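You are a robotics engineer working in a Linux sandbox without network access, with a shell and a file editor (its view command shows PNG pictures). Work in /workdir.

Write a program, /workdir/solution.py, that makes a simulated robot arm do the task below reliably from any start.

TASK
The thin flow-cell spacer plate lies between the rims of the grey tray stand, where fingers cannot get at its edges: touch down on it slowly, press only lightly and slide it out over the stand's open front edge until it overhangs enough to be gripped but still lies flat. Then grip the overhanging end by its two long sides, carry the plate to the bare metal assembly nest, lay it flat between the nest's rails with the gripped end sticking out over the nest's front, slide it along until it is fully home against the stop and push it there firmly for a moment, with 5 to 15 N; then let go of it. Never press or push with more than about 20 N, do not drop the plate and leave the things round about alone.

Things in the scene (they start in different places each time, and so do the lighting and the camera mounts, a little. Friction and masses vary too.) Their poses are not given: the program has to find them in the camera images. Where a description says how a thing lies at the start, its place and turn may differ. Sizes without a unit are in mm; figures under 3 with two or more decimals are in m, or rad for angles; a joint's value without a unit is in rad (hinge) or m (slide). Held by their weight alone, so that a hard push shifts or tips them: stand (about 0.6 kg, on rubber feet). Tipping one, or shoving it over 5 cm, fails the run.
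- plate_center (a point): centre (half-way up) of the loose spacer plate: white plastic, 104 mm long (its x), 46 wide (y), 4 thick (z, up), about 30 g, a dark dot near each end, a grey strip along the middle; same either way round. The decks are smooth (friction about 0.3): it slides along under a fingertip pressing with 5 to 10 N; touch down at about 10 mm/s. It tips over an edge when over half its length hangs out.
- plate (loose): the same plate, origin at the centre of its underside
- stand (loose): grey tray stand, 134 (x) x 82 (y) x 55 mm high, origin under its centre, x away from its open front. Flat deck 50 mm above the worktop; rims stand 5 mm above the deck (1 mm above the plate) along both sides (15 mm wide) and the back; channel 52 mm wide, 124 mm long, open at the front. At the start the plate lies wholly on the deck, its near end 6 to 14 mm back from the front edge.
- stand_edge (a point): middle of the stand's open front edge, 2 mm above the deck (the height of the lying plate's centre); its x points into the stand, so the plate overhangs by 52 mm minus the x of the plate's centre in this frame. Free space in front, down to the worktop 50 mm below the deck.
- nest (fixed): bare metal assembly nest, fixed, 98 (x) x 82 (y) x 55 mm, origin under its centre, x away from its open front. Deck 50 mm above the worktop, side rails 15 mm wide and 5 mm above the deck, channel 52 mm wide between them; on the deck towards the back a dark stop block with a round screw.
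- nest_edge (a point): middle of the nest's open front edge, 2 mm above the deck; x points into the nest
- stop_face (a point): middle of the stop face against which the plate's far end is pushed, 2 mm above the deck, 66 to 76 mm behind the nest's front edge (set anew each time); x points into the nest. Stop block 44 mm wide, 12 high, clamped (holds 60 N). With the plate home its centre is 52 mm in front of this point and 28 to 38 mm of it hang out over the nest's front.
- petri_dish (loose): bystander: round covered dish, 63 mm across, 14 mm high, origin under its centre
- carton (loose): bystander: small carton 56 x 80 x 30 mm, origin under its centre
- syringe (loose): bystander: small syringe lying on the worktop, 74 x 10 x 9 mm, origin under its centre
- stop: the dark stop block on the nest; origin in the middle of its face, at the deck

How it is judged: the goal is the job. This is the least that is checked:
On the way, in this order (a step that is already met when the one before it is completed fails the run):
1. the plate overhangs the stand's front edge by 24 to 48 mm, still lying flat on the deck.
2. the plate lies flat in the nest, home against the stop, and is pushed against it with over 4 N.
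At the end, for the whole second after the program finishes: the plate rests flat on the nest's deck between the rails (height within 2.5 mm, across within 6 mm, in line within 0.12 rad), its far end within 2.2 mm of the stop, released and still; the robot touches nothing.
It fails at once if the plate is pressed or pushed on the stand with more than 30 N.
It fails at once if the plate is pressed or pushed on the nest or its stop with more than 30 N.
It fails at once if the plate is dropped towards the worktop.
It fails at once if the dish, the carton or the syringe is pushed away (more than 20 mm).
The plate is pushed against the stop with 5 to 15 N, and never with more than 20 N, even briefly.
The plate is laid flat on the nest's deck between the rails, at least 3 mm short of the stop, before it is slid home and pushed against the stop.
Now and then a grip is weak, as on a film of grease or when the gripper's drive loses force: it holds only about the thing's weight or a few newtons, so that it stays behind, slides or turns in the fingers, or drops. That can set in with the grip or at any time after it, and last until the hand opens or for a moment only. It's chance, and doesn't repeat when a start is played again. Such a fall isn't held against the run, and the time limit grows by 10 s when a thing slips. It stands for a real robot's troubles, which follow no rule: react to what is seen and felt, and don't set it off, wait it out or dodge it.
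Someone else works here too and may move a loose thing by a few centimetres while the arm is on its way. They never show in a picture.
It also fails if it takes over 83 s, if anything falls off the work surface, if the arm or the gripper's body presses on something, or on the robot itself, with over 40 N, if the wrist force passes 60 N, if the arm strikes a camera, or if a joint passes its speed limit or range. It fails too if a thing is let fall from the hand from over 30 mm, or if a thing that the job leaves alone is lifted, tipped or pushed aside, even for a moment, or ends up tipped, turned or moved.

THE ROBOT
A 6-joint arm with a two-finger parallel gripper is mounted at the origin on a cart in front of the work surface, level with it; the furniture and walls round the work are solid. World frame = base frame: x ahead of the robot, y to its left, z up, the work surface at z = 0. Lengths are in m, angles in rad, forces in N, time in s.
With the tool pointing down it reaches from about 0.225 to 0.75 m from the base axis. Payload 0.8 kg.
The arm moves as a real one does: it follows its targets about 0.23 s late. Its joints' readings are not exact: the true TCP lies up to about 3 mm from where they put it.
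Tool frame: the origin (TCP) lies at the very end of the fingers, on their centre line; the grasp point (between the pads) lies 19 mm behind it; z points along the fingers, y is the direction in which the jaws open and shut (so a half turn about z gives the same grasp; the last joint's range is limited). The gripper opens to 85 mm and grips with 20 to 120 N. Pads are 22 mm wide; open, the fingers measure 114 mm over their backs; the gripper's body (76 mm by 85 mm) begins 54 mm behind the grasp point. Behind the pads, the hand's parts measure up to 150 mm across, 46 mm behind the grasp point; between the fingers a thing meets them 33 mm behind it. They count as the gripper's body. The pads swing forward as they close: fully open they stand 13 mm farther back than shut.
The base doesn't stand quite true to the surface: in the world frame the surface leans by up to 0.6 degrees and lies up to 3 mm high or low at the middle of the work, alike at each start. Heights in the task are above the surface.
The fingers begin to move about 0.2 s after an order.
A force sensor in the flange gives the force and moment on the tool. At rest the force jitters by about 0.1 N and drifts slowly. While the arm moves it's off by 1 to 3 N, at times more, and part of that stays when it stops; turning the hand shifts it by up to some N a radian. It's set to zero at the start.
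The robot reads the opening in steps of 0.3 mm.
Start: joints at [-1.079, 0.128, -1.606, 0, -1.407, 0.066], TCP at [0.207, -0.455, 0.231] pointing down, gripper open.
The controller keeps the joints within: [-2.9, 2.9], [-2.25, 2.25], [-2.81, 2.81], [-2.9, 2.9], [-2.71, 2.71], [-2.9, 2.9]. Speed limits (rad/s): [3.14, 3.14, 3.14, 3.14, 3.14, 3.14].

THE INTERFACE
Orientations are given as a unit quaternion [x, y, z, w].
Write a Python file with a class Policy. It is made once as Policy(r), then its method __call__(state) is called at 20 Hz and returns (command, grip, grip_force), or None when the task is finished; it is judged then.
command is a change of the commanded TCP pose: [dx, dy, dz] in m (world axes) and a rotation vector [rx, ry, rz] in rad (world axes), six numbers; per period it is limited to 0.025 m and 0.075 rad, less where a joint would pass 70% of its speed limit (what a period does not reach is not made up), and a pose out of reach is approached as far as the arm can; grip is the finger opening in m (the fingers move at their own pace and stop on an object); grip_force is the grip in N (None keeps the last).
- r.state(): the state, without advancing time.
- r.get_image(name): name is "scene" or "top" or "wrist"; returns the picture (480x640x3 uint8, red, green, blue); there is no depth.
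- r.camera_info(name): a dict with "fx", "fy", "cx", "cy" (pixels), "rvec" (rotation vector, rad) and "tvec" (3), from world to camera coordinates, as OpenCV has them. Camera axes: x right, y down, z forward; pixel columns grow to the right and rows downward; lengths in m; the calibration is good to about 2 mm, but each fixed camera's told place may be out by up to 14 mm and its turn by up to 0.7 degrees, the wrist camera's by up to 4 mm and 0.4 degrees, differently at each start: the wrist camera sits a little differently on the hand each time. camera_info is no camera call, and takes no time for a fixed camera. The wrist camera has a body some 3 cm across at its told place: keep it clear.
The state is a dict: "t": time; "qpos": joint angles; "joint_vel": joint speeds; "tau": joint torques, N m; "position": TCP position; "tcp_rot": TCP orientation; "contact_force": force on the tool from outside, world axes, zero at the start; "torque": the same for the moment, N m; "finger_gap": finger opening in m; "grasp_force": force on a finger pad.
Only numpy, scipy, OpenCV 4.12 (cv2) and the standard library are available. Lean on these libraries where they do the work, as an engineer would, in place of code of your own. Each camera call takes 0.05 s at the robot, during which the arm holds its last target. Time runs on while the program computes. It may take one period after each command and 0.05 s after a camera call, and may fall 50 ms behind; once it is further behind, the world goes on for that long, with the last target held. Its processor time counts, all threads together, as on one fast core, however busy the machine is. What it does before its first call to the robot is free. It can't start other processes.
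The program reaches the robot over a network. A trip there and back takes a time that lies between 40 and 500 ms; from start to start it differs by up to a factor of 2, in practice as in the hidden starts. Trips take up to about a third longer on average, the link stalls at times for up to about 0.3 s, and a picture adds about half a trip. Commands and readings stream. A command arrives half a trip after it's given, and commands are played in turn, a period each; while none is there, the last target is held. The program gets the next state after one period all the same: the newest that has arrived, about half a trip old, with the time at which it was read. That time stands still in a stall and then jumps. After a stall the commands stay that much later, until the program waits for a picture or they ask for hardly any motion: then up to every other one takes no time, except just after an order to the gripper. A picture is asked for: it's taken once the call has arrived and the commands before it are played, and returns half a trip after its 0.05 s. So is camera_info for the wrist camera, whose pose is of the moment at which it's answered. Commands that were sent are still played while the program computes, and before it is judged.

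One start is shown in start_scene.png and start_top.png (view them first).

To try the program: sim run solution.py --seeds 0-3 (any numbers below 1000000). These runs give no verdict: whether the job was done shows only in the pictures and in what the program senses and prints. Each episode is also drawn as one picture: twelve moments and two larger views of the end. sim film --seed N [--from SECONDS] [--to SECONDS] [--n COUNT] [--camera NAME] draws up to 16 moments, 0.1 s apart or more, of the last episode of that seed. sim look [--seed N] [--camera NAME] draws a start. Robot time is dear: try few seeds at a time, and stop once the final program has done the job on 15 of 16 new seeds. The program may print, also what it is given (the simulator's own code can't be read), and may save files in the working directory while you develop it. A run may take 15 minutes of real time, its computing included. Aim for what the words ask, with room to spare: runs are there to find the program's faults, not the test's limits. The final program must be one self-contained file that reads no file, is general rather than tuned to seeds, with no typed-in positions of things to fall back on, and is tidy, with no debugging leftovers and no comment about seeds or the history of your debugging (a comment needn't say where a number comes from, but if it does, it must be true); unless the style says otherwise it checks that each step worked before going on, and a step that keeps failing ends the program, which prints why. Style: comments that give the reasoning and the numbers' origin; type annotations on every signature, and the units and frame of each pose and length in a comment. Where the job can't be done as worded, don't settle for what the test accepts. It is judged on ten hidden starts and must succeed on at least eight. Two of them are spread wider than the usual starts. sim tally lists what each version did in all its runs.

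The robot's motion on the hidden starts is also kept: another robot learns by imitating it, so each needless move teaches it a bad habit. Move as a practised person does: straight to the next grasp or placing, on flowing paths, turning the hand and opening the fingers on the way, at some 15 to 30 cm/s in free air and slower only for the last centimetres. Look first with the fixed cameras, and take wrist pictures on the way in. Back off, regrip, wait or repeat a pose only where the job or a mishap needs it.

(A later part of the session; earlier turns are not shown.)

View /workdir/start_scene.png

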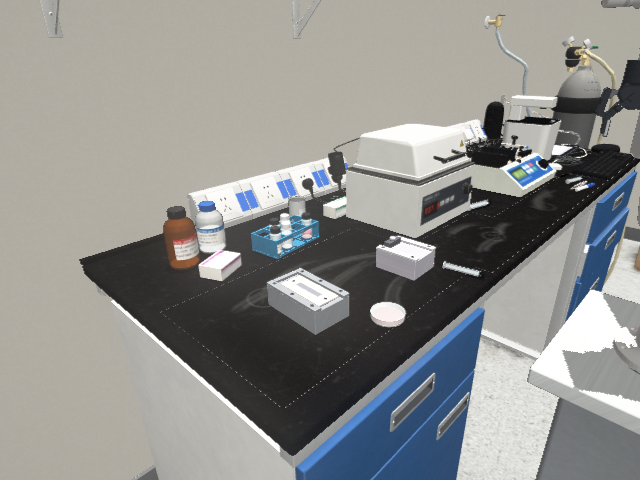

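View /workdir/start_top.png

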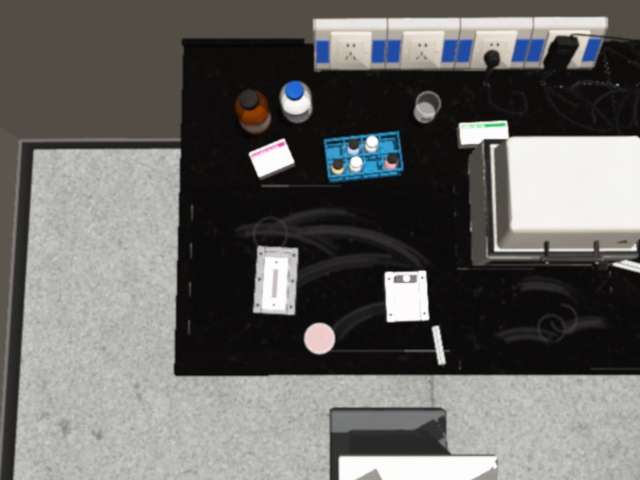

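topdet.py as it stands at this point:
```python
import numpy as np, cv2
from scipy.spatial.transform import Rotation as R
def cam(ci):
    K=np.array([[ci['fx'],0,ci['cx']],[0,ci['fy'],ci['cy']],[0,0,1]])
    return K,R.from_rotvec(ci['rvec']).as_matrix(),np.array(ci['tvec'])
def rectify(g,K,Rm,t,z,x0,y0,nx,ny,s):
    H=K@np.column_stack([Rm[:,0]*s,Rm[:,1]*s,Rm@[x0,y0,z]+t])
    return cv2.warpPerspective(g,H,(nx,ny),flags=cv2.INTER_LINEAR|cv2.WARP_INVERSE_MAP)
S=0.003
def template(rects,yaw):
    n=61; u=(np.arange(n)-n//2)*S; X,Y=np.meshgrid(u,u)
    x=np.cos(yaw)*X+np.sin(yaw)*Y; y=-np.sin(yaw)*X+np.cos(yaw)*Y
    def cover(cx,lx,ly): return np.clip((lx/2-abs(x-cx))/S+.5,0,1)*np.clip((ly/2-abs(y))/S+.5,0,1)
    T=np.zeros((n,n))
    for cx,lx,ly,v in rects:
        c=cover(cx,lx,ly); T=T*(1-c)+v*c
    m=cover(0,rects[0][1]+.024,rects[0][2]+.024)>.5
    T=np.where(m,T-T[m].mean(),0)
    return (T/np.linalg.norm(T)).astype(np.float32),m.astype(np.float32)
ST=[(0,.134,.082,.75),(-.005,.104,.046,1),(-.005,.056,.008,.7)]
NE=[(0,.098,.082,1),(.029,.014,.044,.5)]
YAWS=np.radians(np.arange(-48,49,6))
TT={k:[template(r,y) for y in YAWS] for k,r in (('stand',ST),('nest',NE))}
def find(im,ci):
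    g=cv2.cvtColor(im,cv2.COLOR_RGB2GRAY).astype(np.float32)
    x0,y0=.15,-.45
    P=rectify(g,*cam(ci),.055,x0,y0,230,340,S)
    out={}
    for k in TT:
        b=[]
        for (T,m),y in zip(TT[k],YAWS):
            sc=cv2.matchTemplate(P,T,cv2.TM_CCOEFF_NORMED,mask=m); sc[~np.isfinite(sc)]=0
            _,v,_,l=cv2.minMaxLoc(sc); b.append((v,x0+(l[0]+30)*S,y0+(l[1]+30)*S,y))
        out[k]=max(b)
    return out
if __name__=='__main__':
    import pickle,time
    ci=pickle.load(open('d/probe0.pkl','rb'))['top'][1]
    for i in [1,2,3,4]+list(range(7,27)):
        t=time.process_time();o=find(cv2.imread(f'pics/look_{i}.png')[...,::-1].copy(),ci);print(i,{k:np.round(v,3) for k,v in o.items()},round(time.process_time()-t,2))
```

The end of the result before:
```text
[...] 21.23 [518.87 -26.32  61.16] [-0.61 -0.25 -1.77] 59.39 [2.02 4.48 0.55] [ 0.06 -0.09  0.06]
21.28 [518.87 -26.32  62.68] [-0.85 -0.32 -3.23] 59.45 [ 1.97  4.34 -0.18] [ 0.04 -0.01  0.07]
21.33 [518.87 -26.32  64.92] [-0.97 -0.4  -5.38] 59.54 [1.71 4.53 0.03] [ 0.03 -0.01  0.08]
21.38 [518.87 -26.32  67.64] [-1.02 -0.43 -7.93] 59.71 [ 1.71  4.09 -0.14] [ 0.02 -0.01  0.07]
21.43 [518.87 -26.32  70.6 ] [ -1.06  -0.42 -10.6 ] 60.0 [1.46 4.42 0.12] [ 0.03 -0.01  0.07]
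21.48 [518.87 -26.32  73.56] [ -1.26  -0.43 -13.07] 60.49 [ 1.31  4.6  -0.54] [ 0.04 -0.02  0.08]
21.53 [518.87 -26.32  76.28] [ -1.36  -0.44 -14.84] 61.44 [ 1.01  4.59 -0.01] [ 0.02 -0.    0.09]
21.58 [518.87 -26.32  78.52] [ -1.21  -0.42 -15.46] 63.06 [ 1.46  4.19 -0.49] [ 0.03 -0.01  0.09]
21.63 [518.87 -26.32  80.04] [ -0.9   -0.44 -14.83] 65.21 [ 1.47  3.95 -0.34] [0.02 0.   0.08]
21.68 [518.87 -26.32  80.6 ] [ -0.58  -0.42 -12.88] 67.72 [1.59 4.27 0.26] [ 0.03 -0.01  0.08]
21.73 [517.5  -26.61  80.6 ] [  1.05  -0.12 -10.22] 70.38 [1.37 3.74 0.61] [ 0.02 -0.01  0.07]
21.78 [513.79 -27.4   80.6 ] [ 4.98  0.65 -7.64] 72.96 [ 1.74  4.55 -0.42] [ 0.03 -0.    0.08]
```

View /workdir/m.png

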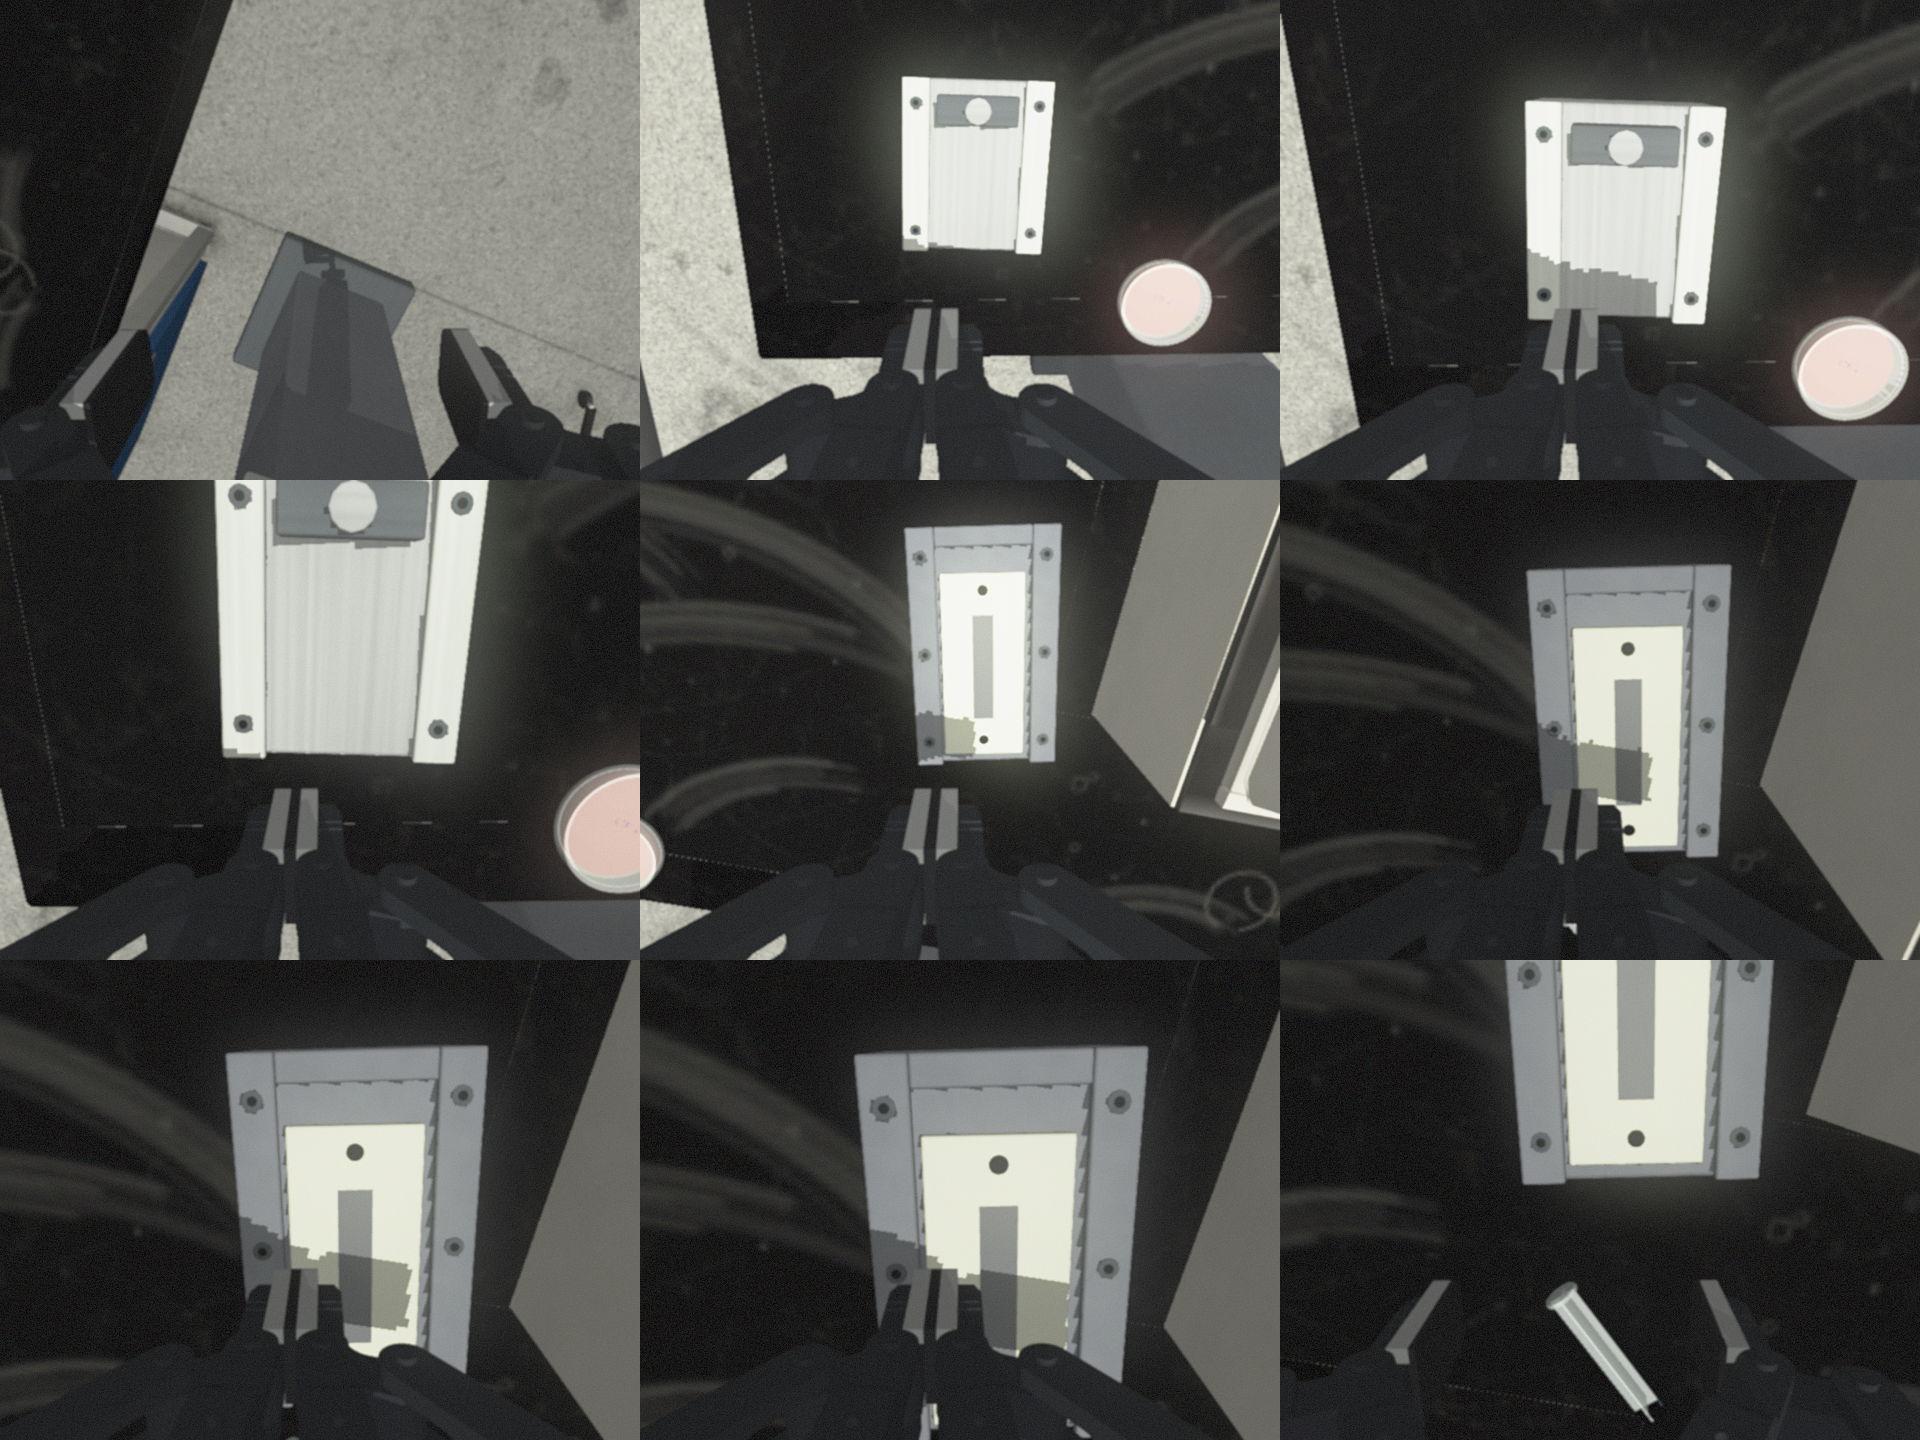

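```bash
cd /workdir; cat > geo.py <<'E'
import cv2,numpy as np,pickle
from topdet import *
np.set_printoptions(precision=2,suppress=True,linewidth=150)
log,pics=pickle.load(open('d/col1.pkl','rb'))
O=[]
for i,c,z in ((2,(.456,.335),.057),(4,(.555,-.035),.059),(8,(.555,-.035),.059)):
    n,im,ci,st=pics[i]
    P=rectify(im,*cam(ci),z,c[0]-.085,c[1]-.06,850,600,.0002); O.append(P[...,::-1])
O.append(cv2.resize(pics[4][1][290:410,210:380,::-1],None,fx=5,fy=5))
cv2.imwrite('m.png',np.vstack([np.hstack(O[:2]),np.hstack(O[2:])]))
ci=pickle.load(open('d/probe0.pkl','rb'))['top'][1]; K,Rm,t=cam(ci)
def bp(u,v,z):
    o=-Rm.T@t; d=Rm.T@np.linalg.solve(K,[u,v,1]); return o+d*(z-o[2])/d[2]
print(bp(473,260,0),bp(473,140,0),bp(505,245,.2),bp(550,262,.15),bp(490,252,.12))
E
python3 geo.py
```

View /workdir/m.png

```text
[ 0.54 -0.12  0.  ] [ 0.8  -0.13  0.  ] [ 0.55 -0.13  0.2 ] [ 0.52 -0.23  0.15] [ 0.55 -0.13  0.12]
```

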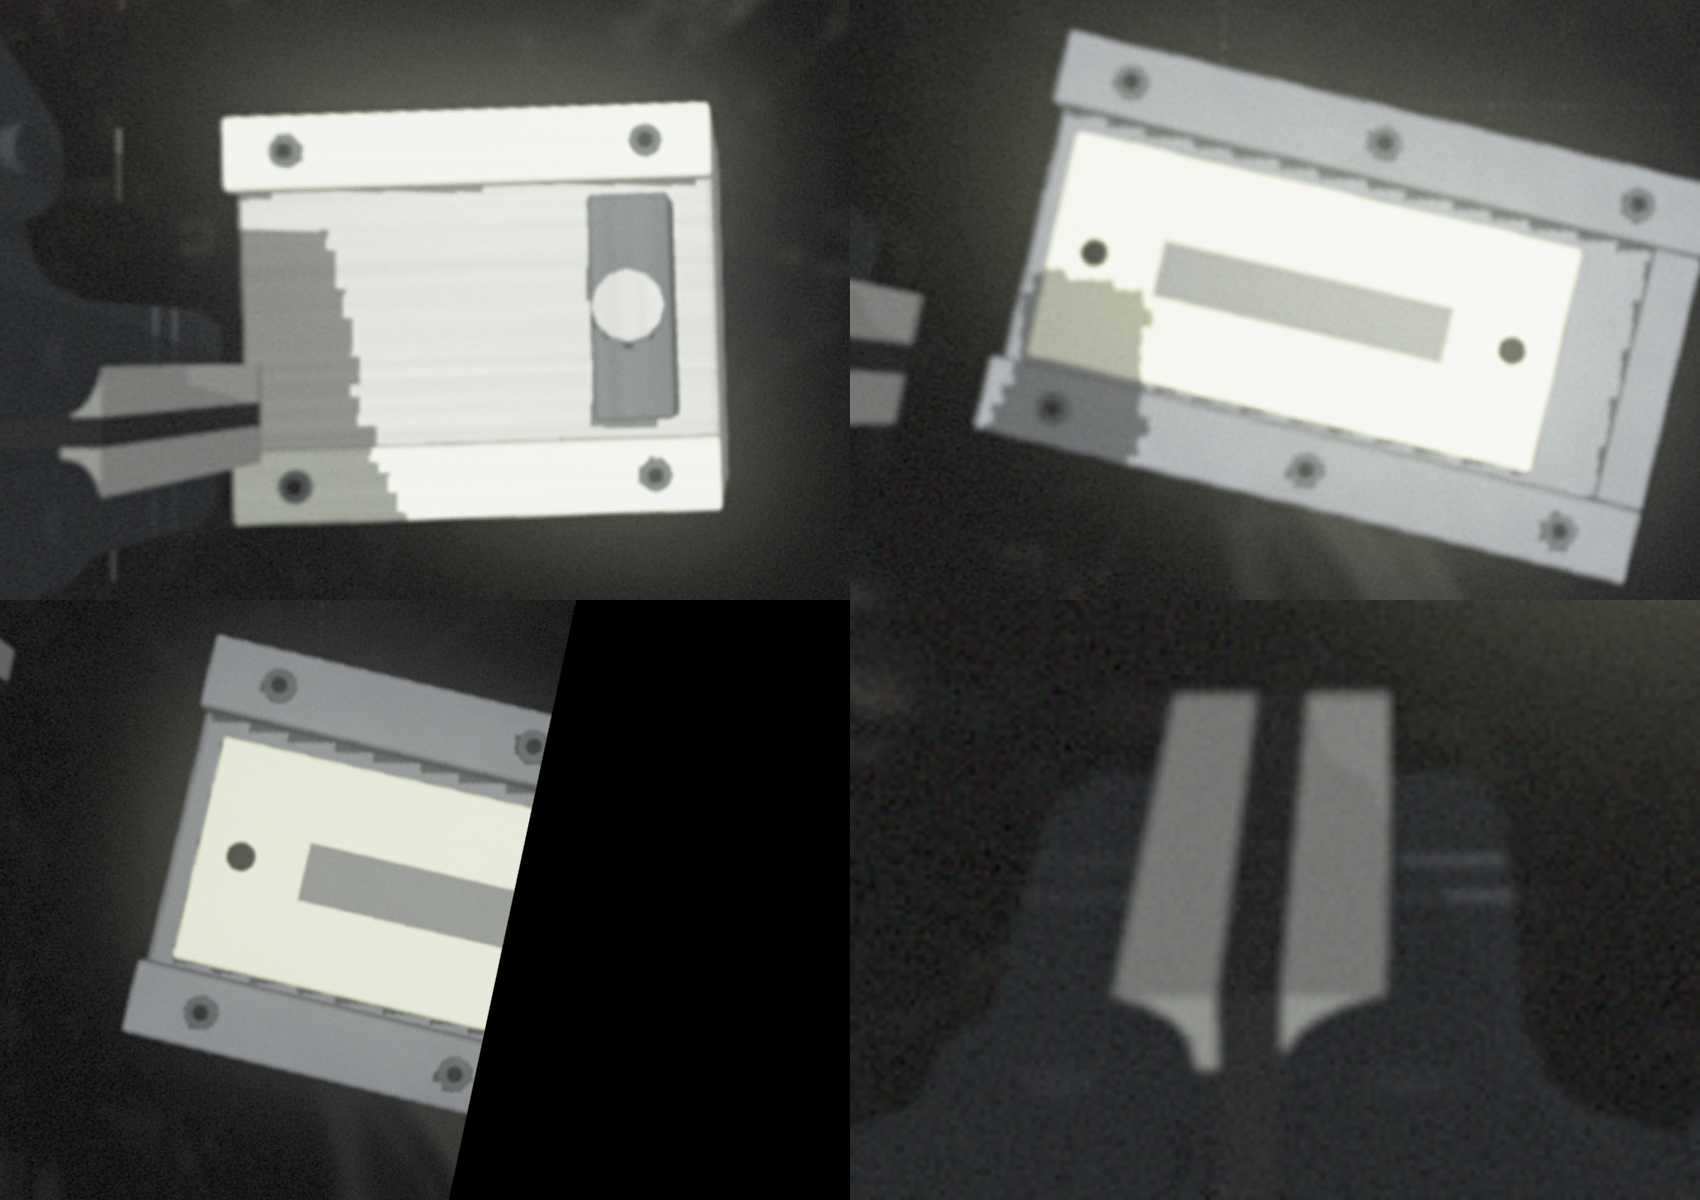

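```bash
cd /workdir; cat > vis.py <<'E'
from __future__ import annotations

from collections.abc import Generator, Sequence
from dataclasses import dataclass
from typing import Any

import cv2
import numpy as np
from scipy.spatial.transform import Rotation

Array = np.ndarray
MM = 1e-3

DECK, RIM = 50 * MM, 55 * MM
STAND_L, NEST_L, FIXTURE_W, CHANNEL_W = 134 * MM, 98 * MM, 82 * MM, 52 * MM
PLATE_L, PLATE_W, PLATE_T = 104 * MM, 46 * MM, 4 * MM
PAD_W = 22 * MM


def pose(x: float = 0.0, y: float = 0.0, z: float = 0.0, yaw: float = 0.0, pitch: float = 0.0) -> Array:
    return rigid(Rotation.from_euler("ZY", [yaw, pitch]), (x, y, z))


def rigid(rotation: Rotation, origin: Sequence[float]) -> Array:
    matrix = np.eye(4)
    matrix[:3, :3], matrix[:3, 3] = rotation.as_matrix(), origin
    return matrix


inv = np.linalg.inv


def yaw_of(frame: Array) -> float:
    return float(np.arctan2(frame[1, 0], frame[0, 0]))


def line(start, end, bright, step=2*MM) -> Array:
    count = max(2, round(np.linalg.norm(np.subtract(end, start)) / step))
    points = np.linspace(start, end, 2 * count + 1)[1::2]
    return np.hstack([points, np.tile(bright, (count, 1))])


def box(length, width, z, sign, x=0.0):
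    a, b = length / 2, width / 2
    return np.vstack([line((x - a, s * b, z), (x + a, s * b, z), (0, -s * sign, 0)) for s in (-1, 1)]
                     + [line((x + s * a, -b, z), (x + s * a, b, z), (-s * sign, 0, 0)) for s in (-1, 1)])


def dot(x, y, z, radius):
    angle = np.linspace(0, 2 * np.pi, 12, endpoint=False)
    outward = np.column_stack([np.cos(angle), np.sin(angle), 0 * angle])
    return np.hstack([np.array([x, y, z]) + radius * outward, outward])


def fixture(length, screws, back_height):
    edges = box(length, FIXTURE_W, RIM, 1)
    channel = np.abs(edges[:, 1]) < CHANNEL_W / 2
    edges[channel, 2] = np.where(edges[channel, 0] < 0, DECK, back_height)
    return np.vstack([edges] + [dot(x, y, RIM + .5*MM, 3.1 * MM) for x in screws for y in (-33.5 * MM, 33.5 * MM)])


STAND = fixture(STAND_L, (-52 * MM, 0, 52 * MM), RIM)
NEST = fixture(NEST_L, (-36 * MM, 36 * MM), DECK)
PLATE = np.vstack([box(PLATE_L, PLATE_W, PLATE_T, 1), box(60 * MM, 11 * MM, PLATE_T, -1)]
                  + [dot(x, 0, PLATE_T, 2.75 * MM) for x in (-43 * MM, 43 * MM)])


class Picture:
    def __init__(self, image, info, camera):
        self.grey = cv2.GaussianBlur(cv2.cvtColor(image, cv2.COLOR_RGB2GRAY).astype(np.float32), (0, 0), 0.8)
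        self.lens = np.array([[info["fx"], 0, info["cx"]], [0, info["fy"], info["cy"]], [0, 0, 1]])
        self.camera = camera

    def plan_view(self, frame, half, cell):
        view = inv(self.camera) @ frame
        to_plane = np.array([[cell, 0, -half[0] * cell], [0, cell, -half[1] * cell], [0, 0, 1]])
        return cv2.warpPerspective(self.grey, self.lens @ view[:3, [0, 1, 3]] @ to_plane, (2 * half[0] + 1, 2 * half[1] + 1),
                                   flags=cv2.INTER_LINEAR | cv2.WARP_INVERSE_MAP, borderMode=cv2.BORDER_REPLICATE)

    def search(self, model, guess, reach, turn, cell=1.5 * MM):
        radius = int(np.hypot(model[:, 0], model[:, 1]).max() / cell) + 2
        free = [int(r / cell) for r in reach]
        plan = np.log(self.plan_view(guess @ pose(z=model[:, 2].max()), [radius + f for f in free], cell) + 40)
        slope = np.dstack([cv2.Sobel(plan, cv2.CV_32F, 1, 0, scale=0.25), cv2.Sobel(plan, cv2.CV_32F, 0, 1, scale=0.25)])
        slope = cv2.GaussianBlur(slope / np.sqrt((slope ** 2).sum(2, keepdims=True) + 0.1 ** 2), (0, 0), 0.8)
        best = (-1.0, guess)
        steps = int(np.ceil(turn * radius / 2.5))
        for yaw in np.linspace(-turn, turn, 2 * steps + 1):
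            spin = pose(yaw=yaw)[:2, :2]
            column, row = np.rint(model[:, :2] @ spin.T / cell + radius).astype(int).T
            template = np.zeros((2 * radius + 1, 2 * radius + 1, 2), np.float32)
            np.add.at(template, (row, column), model[:, 3:5] @ spin.T / len(model))
            _, score, _, (x, y) = cv2.minMaxLoc(cv2.matchTemplate(slope, template, cv2.TM_CCORR))
            if score > best[0]:
                best = (score, guess @ pose((x - free[0]) * cell, (y - free[1]) * cell, 0, yaw))
        return best

    def fit(self, model, guess, spread, spans=(7, 5, 3, 2, 2)):
        """returns pose, share matched"""
        shift = np.zeros(6)
        view = inv(self.camera) @ guess
        for span in spans:
            step = rigid(Rotation.from_rotvec(shift[3:]), shift[:3])
            local, normal = model[:, :3] @ step[:3, :3].T + shift[:3], model[:, 3:] @ step[:3, :3].T
            camera = local @ view[:3, :3].T + view[:3, 3]
            depth = np.maximum(camera[:, 2:], 0.01)
            pixel = camera @ self.lens[:2].T / depth
            # d pixel / d local point
            jac = (self.lens[None, :2] - pixel[:, :, None] * np.array([0, 0, 1.0])) / depth[:, :, None] @ view[:3, :3]
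            along = np.einsum("nij,nj->ni", jac, np.cross(normal, step[:3, 2]))
            across = along[:, ::-1] * (1, -1) / np.linalg.norm(along, axis=1, keepdims=True)
            across *= np.sign(np.einsum("ni,nij,nj->n", across, jac, normal))[:, None]
            offsets = np.arange(-span - 1, span + 1.25, 0.5)
            probe = (pixel[:, None] + offsets[None, :, None] * across[:, None]).astype(np.float32)
            profile = cv2.remap(self.grey, probe, None, cv2.INTER_LINEAR, borderMode=cv2.BORDER_REPLICATE)
            rise = profile[:, 2:] - profile[:, :-2]
            peak = rise[:, 1:-1].argmax(1) + 1
            rows = np.arange(len(model))
            before, top, after = (rise[rows, peak + k] for k in (-1, 0, 1))
            miss = offsets[peak + 1] + 0.25 * (before - after) / np.minimum(before - 2 * top + after, -1e-3)
            in_view = np.all((pixel > 3) & (pixel < np.array(self.grey.shape[::-1]) - 4), axis=1)
            found = in_view & (top >= np.maximum(before, after)) & (top > 0.03 * (profile[rows, peak + 1] + 60))
            miss = np.where(found, miss, 0.0)
            pull = np.einsum("ni,nij->nj", across, jac)
            design = np.hstack([pull, np.cross(local - shift[:3], pull)]) * spread
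            change = np.zeros(6)
            for _ in range(4):
                weight = found / (1 + ((miss - design @ change) / (span / 4)) ** 2) ** 2
                change = np.linalg.solve(design.T @ (weight[:, None] * design) + np.eye(6),
                                         design.T @ (weight * miss) - shift / spread)
            shift += change * spread
        res = miss - design @ change
        matched = found & (np.abs(res) < 1.0)
        self.dbg = (pixel, matched, res, in_view)
        return guess @ rigid(Rotation.from_rotvec(shift[3:]), shift[:3]), matched.sum() / max(in_view.sum(), len(model) / 2)


def camera_pose(info):
    return inv(rigid(Rotation.from_rotvec(info["rvec"]), info["tvec"]))
E
cat > t1.py <<'E'
from vis import *
import pickle,time
np.set_printoptions(precision=2,suppress=True,linewidth=150)
def d(T): return np.r_[T[:3,3]*1e3,Rotation.from_matrix(T[:3,:3]).as_euler('ZYX',degrees=True)]
LEVEL=np.array([.01,.01,.01,1e-3,1e-3,.1]); FLAT=np.array([.01,.01,1e-4,1e-4,1e-4,.1])
ci=pickle.load(open('d/probe0.pkl','rb'))['top'][1]
for i in [1,2,3,4]+list(range(7,27)):
    p=Picture(cv2.imread(f'pics/look_{i}.png')[...,::-1].copy(),ci,camera_pose(ci)); t=time.process_time()
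    for m in STAND,NEST:
        s,T=p.search(m,pose(.55,.15),(.25,.42),.8,3*MM); T2,q=p.fit(m,T,FLAT,(3,2,2)); print(i,round(s,2),d(T2)[[0,1,3]],round(q,2),end=' | ')
    print(round(time.process_time()-t,2))
log,pics=pickle.load(open('d/col1.pkl','rb'))
O=[]
for n,im,ci,st in pics[1:]:
    p=Picture(im,ci,camera_pose(ci)); o=im[...,::-1].copy()
    for m,g in ([(NEST,pose(.456,.351))] if n=='nest' else [(STAND,pose(.558,-.018,0,.21)),(PLATE,pose(.558,-.018,.05,.21))]):
        t=time.process_time()
        s,T=p.search(m,g,(.06,.06),.25); t1=time.process_time(); T2,q=p.fit(m,T,LEVEL); t2=time.process_time()
        px,ok,res,_=p.dbg
        T3,q3=p.fit(m,T2,np.array([.01,.01,.01,.1,.1,.1]))
        print(n,round(s,2),d(T2),round(q,2),'rms',res[ok].std().round(2),'bias',res[ok].mean().round(2),round(t1-t,3),round(t2-t1,3),d(T3))
        for a,b in zip(px,ok): cv2.circle(o,tuple(np.int32(a)),1,(0,255,0) if b else (0,0,255),-1)
    O.append(o)
cv2.imwrite('m.png',np.vstack([np.hstack(O[:3]),np.hstack(O[3:5]+O[7:])]))
n,im,ci,st=pics[4]; hand=rigid(Rotation.from_quat(st['tcp_rot']),st['position']); mount=inv(hand)@camera_pose(ci); K=p.lens
for uv in [(210+(1172-850)/5,290+92/5),(210+(1257-850)/5,290+92/5),(210+(1305-850)/5,290+92/5),(210+(1390-850)/5,290+92/5),(210+(1114-850)/5,290+394/5),(210+(1220-850)/5,290+394/5),(210+(1282-850)/5,290+394/5),(210+(1389-850)/5,290+394/5)]:
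    r=mount[:3,:3]@np.linalg.solve(K,[*uv,1]); print(1e3*(mount[:3,3]+r*(.011-mount[0,3])/r[0]))
E
python3 t1.py
```

View /workdir/m.png

```text
1 0.78 [563.04 191.55 -14.5 ] 1.0 | 1 0.75 [603.77  37.59   6.24] 0.71 | 0.22
2 0.75 [605.71 -12.84  13.87] 0.99 | 2 0.76 [495.32 356.76  -0.79] 0.82 | 0.18
3 0.75 [512.   383.25 -10.23] 1.0 | 3 0.76 [610.14 112.32 -11.35] 1.0 | 0.18
4 0.74 [550.94 -32.47   2.78] 1.0 | 4 0.73 [527.94 341.76  -9.1 ] 0.96 | 0.19
7 0.77 [529.81 422.67 -10.52] 1.0 | 7 0.73 [619.52  72.7   -6.9 ] 0.77 | 0.18
8 0.76 [553.7    0.83  -5.32] 1.0 | 8 0.74 [539.02 287.02 -12.38] 1.0 | 0.19
9 0.76 [562.36 284.11  -4.95] 1.0 | 9 0.76 [612.29  98.25  -6.27] 1.0 | 0.19
10 0.75 [594.93  56.75  -6.89] 0.97 | 10 0.73 [531.21 408.74  10.24] 0.53 | 0.18
11 0.77 [487.02 306.91   9.62] 1.0 | 11 0.75 [574.46  66.59  -2.02] 1.0 | 0.19
12 0.74 [573.25 110.77   7.16] 1.0 | 12 0.75 [526.94 388.08  11.03] 0.99 | 0.19
13 0.75 [535.3  248.27  -8.61] 0.99 | 13 0.76 [623.71  21.19  11.27] 1.0 | 0.18
14 0.75 [545.06 251.86 -14.25] 1.0 | 14 0.77 [592.6   22.03 -11.13] 0.79 | 0.18
15 0.76 [619.   132.81 -11.  ] 1.0 | 15 0.76 [498.46 410.96 -12.76] 1.0 | 0.18
16 0.73 [599.37 147.93  -5.95] 0.99 | 16 0.72 [660.76 317.39 -13.35] 0.56 | 0.18
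17 0.75 [644.15   3.03  11.6 ] 0.95 | 17 0.75 [508.88 375.73   7.01] 0.9 | 0.18
18 0.72 [543.12 368.39 -12.9 ] 1.0 | 18 0.72 [535.29  12.73  -5.53] 0.67 | 0.18
19 0.76 [521.04 153.54  -4.39] 1.0 | 19 0.75 [632.07 331.13  10.32] 1.0 | 0.18
20 0.72 [582.06 403.1   -2.21] 0.99 | 20 0.73 [527.92 102.39   4.26] 0.75 | 0.18
21 0.74 [587.6  160.5  -11.64] 0.99 | 21 0.73 [512.26 287.55   2.46] 0.99 | 0.18
22 0.76 [592.52   2.88 -11.57] 1.0 | 22 0.74 [569.04 424.14   1.86] 1.0 | 0.18
23 0.73 [617.02 110.98   1.65] 0.98 | 23 0.72 [646.35 243.8   14.87] 0.82 | 0.18
24 0.74 [589.9  339.18 -13.41] 0.99 | 24 0.75 [504.97  40.74 -12.49] 1.0 | 0.18
25 0.73 [590.47  80.44   3.42] 1.0 | 25 0.73 [580.22 319.96   8.78] 1.0 | 0.18
26 0.72 [531.88 336.96 -12.81] 0.99 | 26 0.74 [592.52 157.94  -9.83] 1.0 | 0.18
nest 0.82 [465.05 338.29   2.36  -1.83  -0.     0.  ] 0.94 rms 0.34 bias -0.0 0.023 0.002 [465.36 338.38   2.38  -1.81  -0.37   0.12]
nest 0.77 [465.   337.64   1.5   -1.85   0.     0.  ] 0.88 rms 0.33 bias 0.09 0.023 0.002 [465.01 337.73   1.52  -1.84  -0.04   0.1 ]
nest 0.66 [465.16 338.03   1.32  -1.87   0.     0.  ] 0.84 rms 0.36 bias -0.04 0.022 0.002 [465.22 339.09   1.57  -1.89   0.04   1.34]
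stand 0.81 [569.2  -33.75   3.1   13.57  -0.    -0.  ] 0.91 rms 0.33 bias 0.06 0.029 0.003 [569.41 -33.85   3.13  13.57  -0.23  -0.17]
stand 0.65 [560.58 -34.75  54.77  13.23  -0.    -0.  ] 0.98 rms 0.3 bias -0.07 0.017 0.002 [560.63 -34.81  54.89  13.25  -0.7   -1.74]
stand 0.7 [569.27 -33.94   2.69  13.6   -0.01  -0.  ] 0.76 rms 0.35 bias 0.01 0.029 0.003 [569.52 -34.73   2.64  13.6   -0.07  -1.02]
stand 0.7 [560.23 -35.07  52.99  13.16   0.     0.  ] 0.87 rms 0.44 bias 0.21 0.017 0.002 [560.17 -35.11  52.77  13.16   0.34   0.28]
stand 0.52 [569.14 -34.09   3.01  13.58   0.01   0.  ] 0.59 rms 0.32 bias 0.03 0.029 0.003 [568.94 -34.     3.11  13.54   0.19   0.15]
stand 0.44 [560.09 -35.29  52.71  13.18   0.     0.  ] 0.46 rms 0.31 bias 0.03 0.017 0.002 [560.24 -35.18  53.9   13.25   0.05   4.73]
touch 0.48 [569.13 -34.14   3.27  13.58   0.     0.  ] 0.58 rms 0.32 bias 0.03 0.03 0.003 [569.47 -36.21   3.11  13.54   0.13  -2.78]
touch 0.41 [584.41 -30.49  49.47  16.23   0.    -0.  ] 0.13 rms 0.51 bias -0.09 0.017 0.003 [584.58 -29.68  53.41  15.3   -5.93   0.75]
slid 0.56 [569.   -32.95   3.32  13.5    0.     0.  ] 0.79 rms 0.33 bias -0.0 0.029 0.003 [568.91 -32.87   3.27  13.49   0.08   0.14]
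slid 0.66 [559.81 -34.17  52.79  13.19  -0.     0.  ] 0.71 rms 0.26 bias 0.05 0.017 0.002 [559.81 -34.16  52.96  13.21  -0.31   0.1 ]
[11.   -9.15 -6.58]
[11.   -4.01 -6.58]
[11.   -1.11 -6.58]
[11.    4.03 -6.59]
[ 11.    -8.89 -39.22]
[ 11.    -3.82 -39.22]
[ 11.    -0.86 -39.23]
[ 11.     4.25 -39.23]
```

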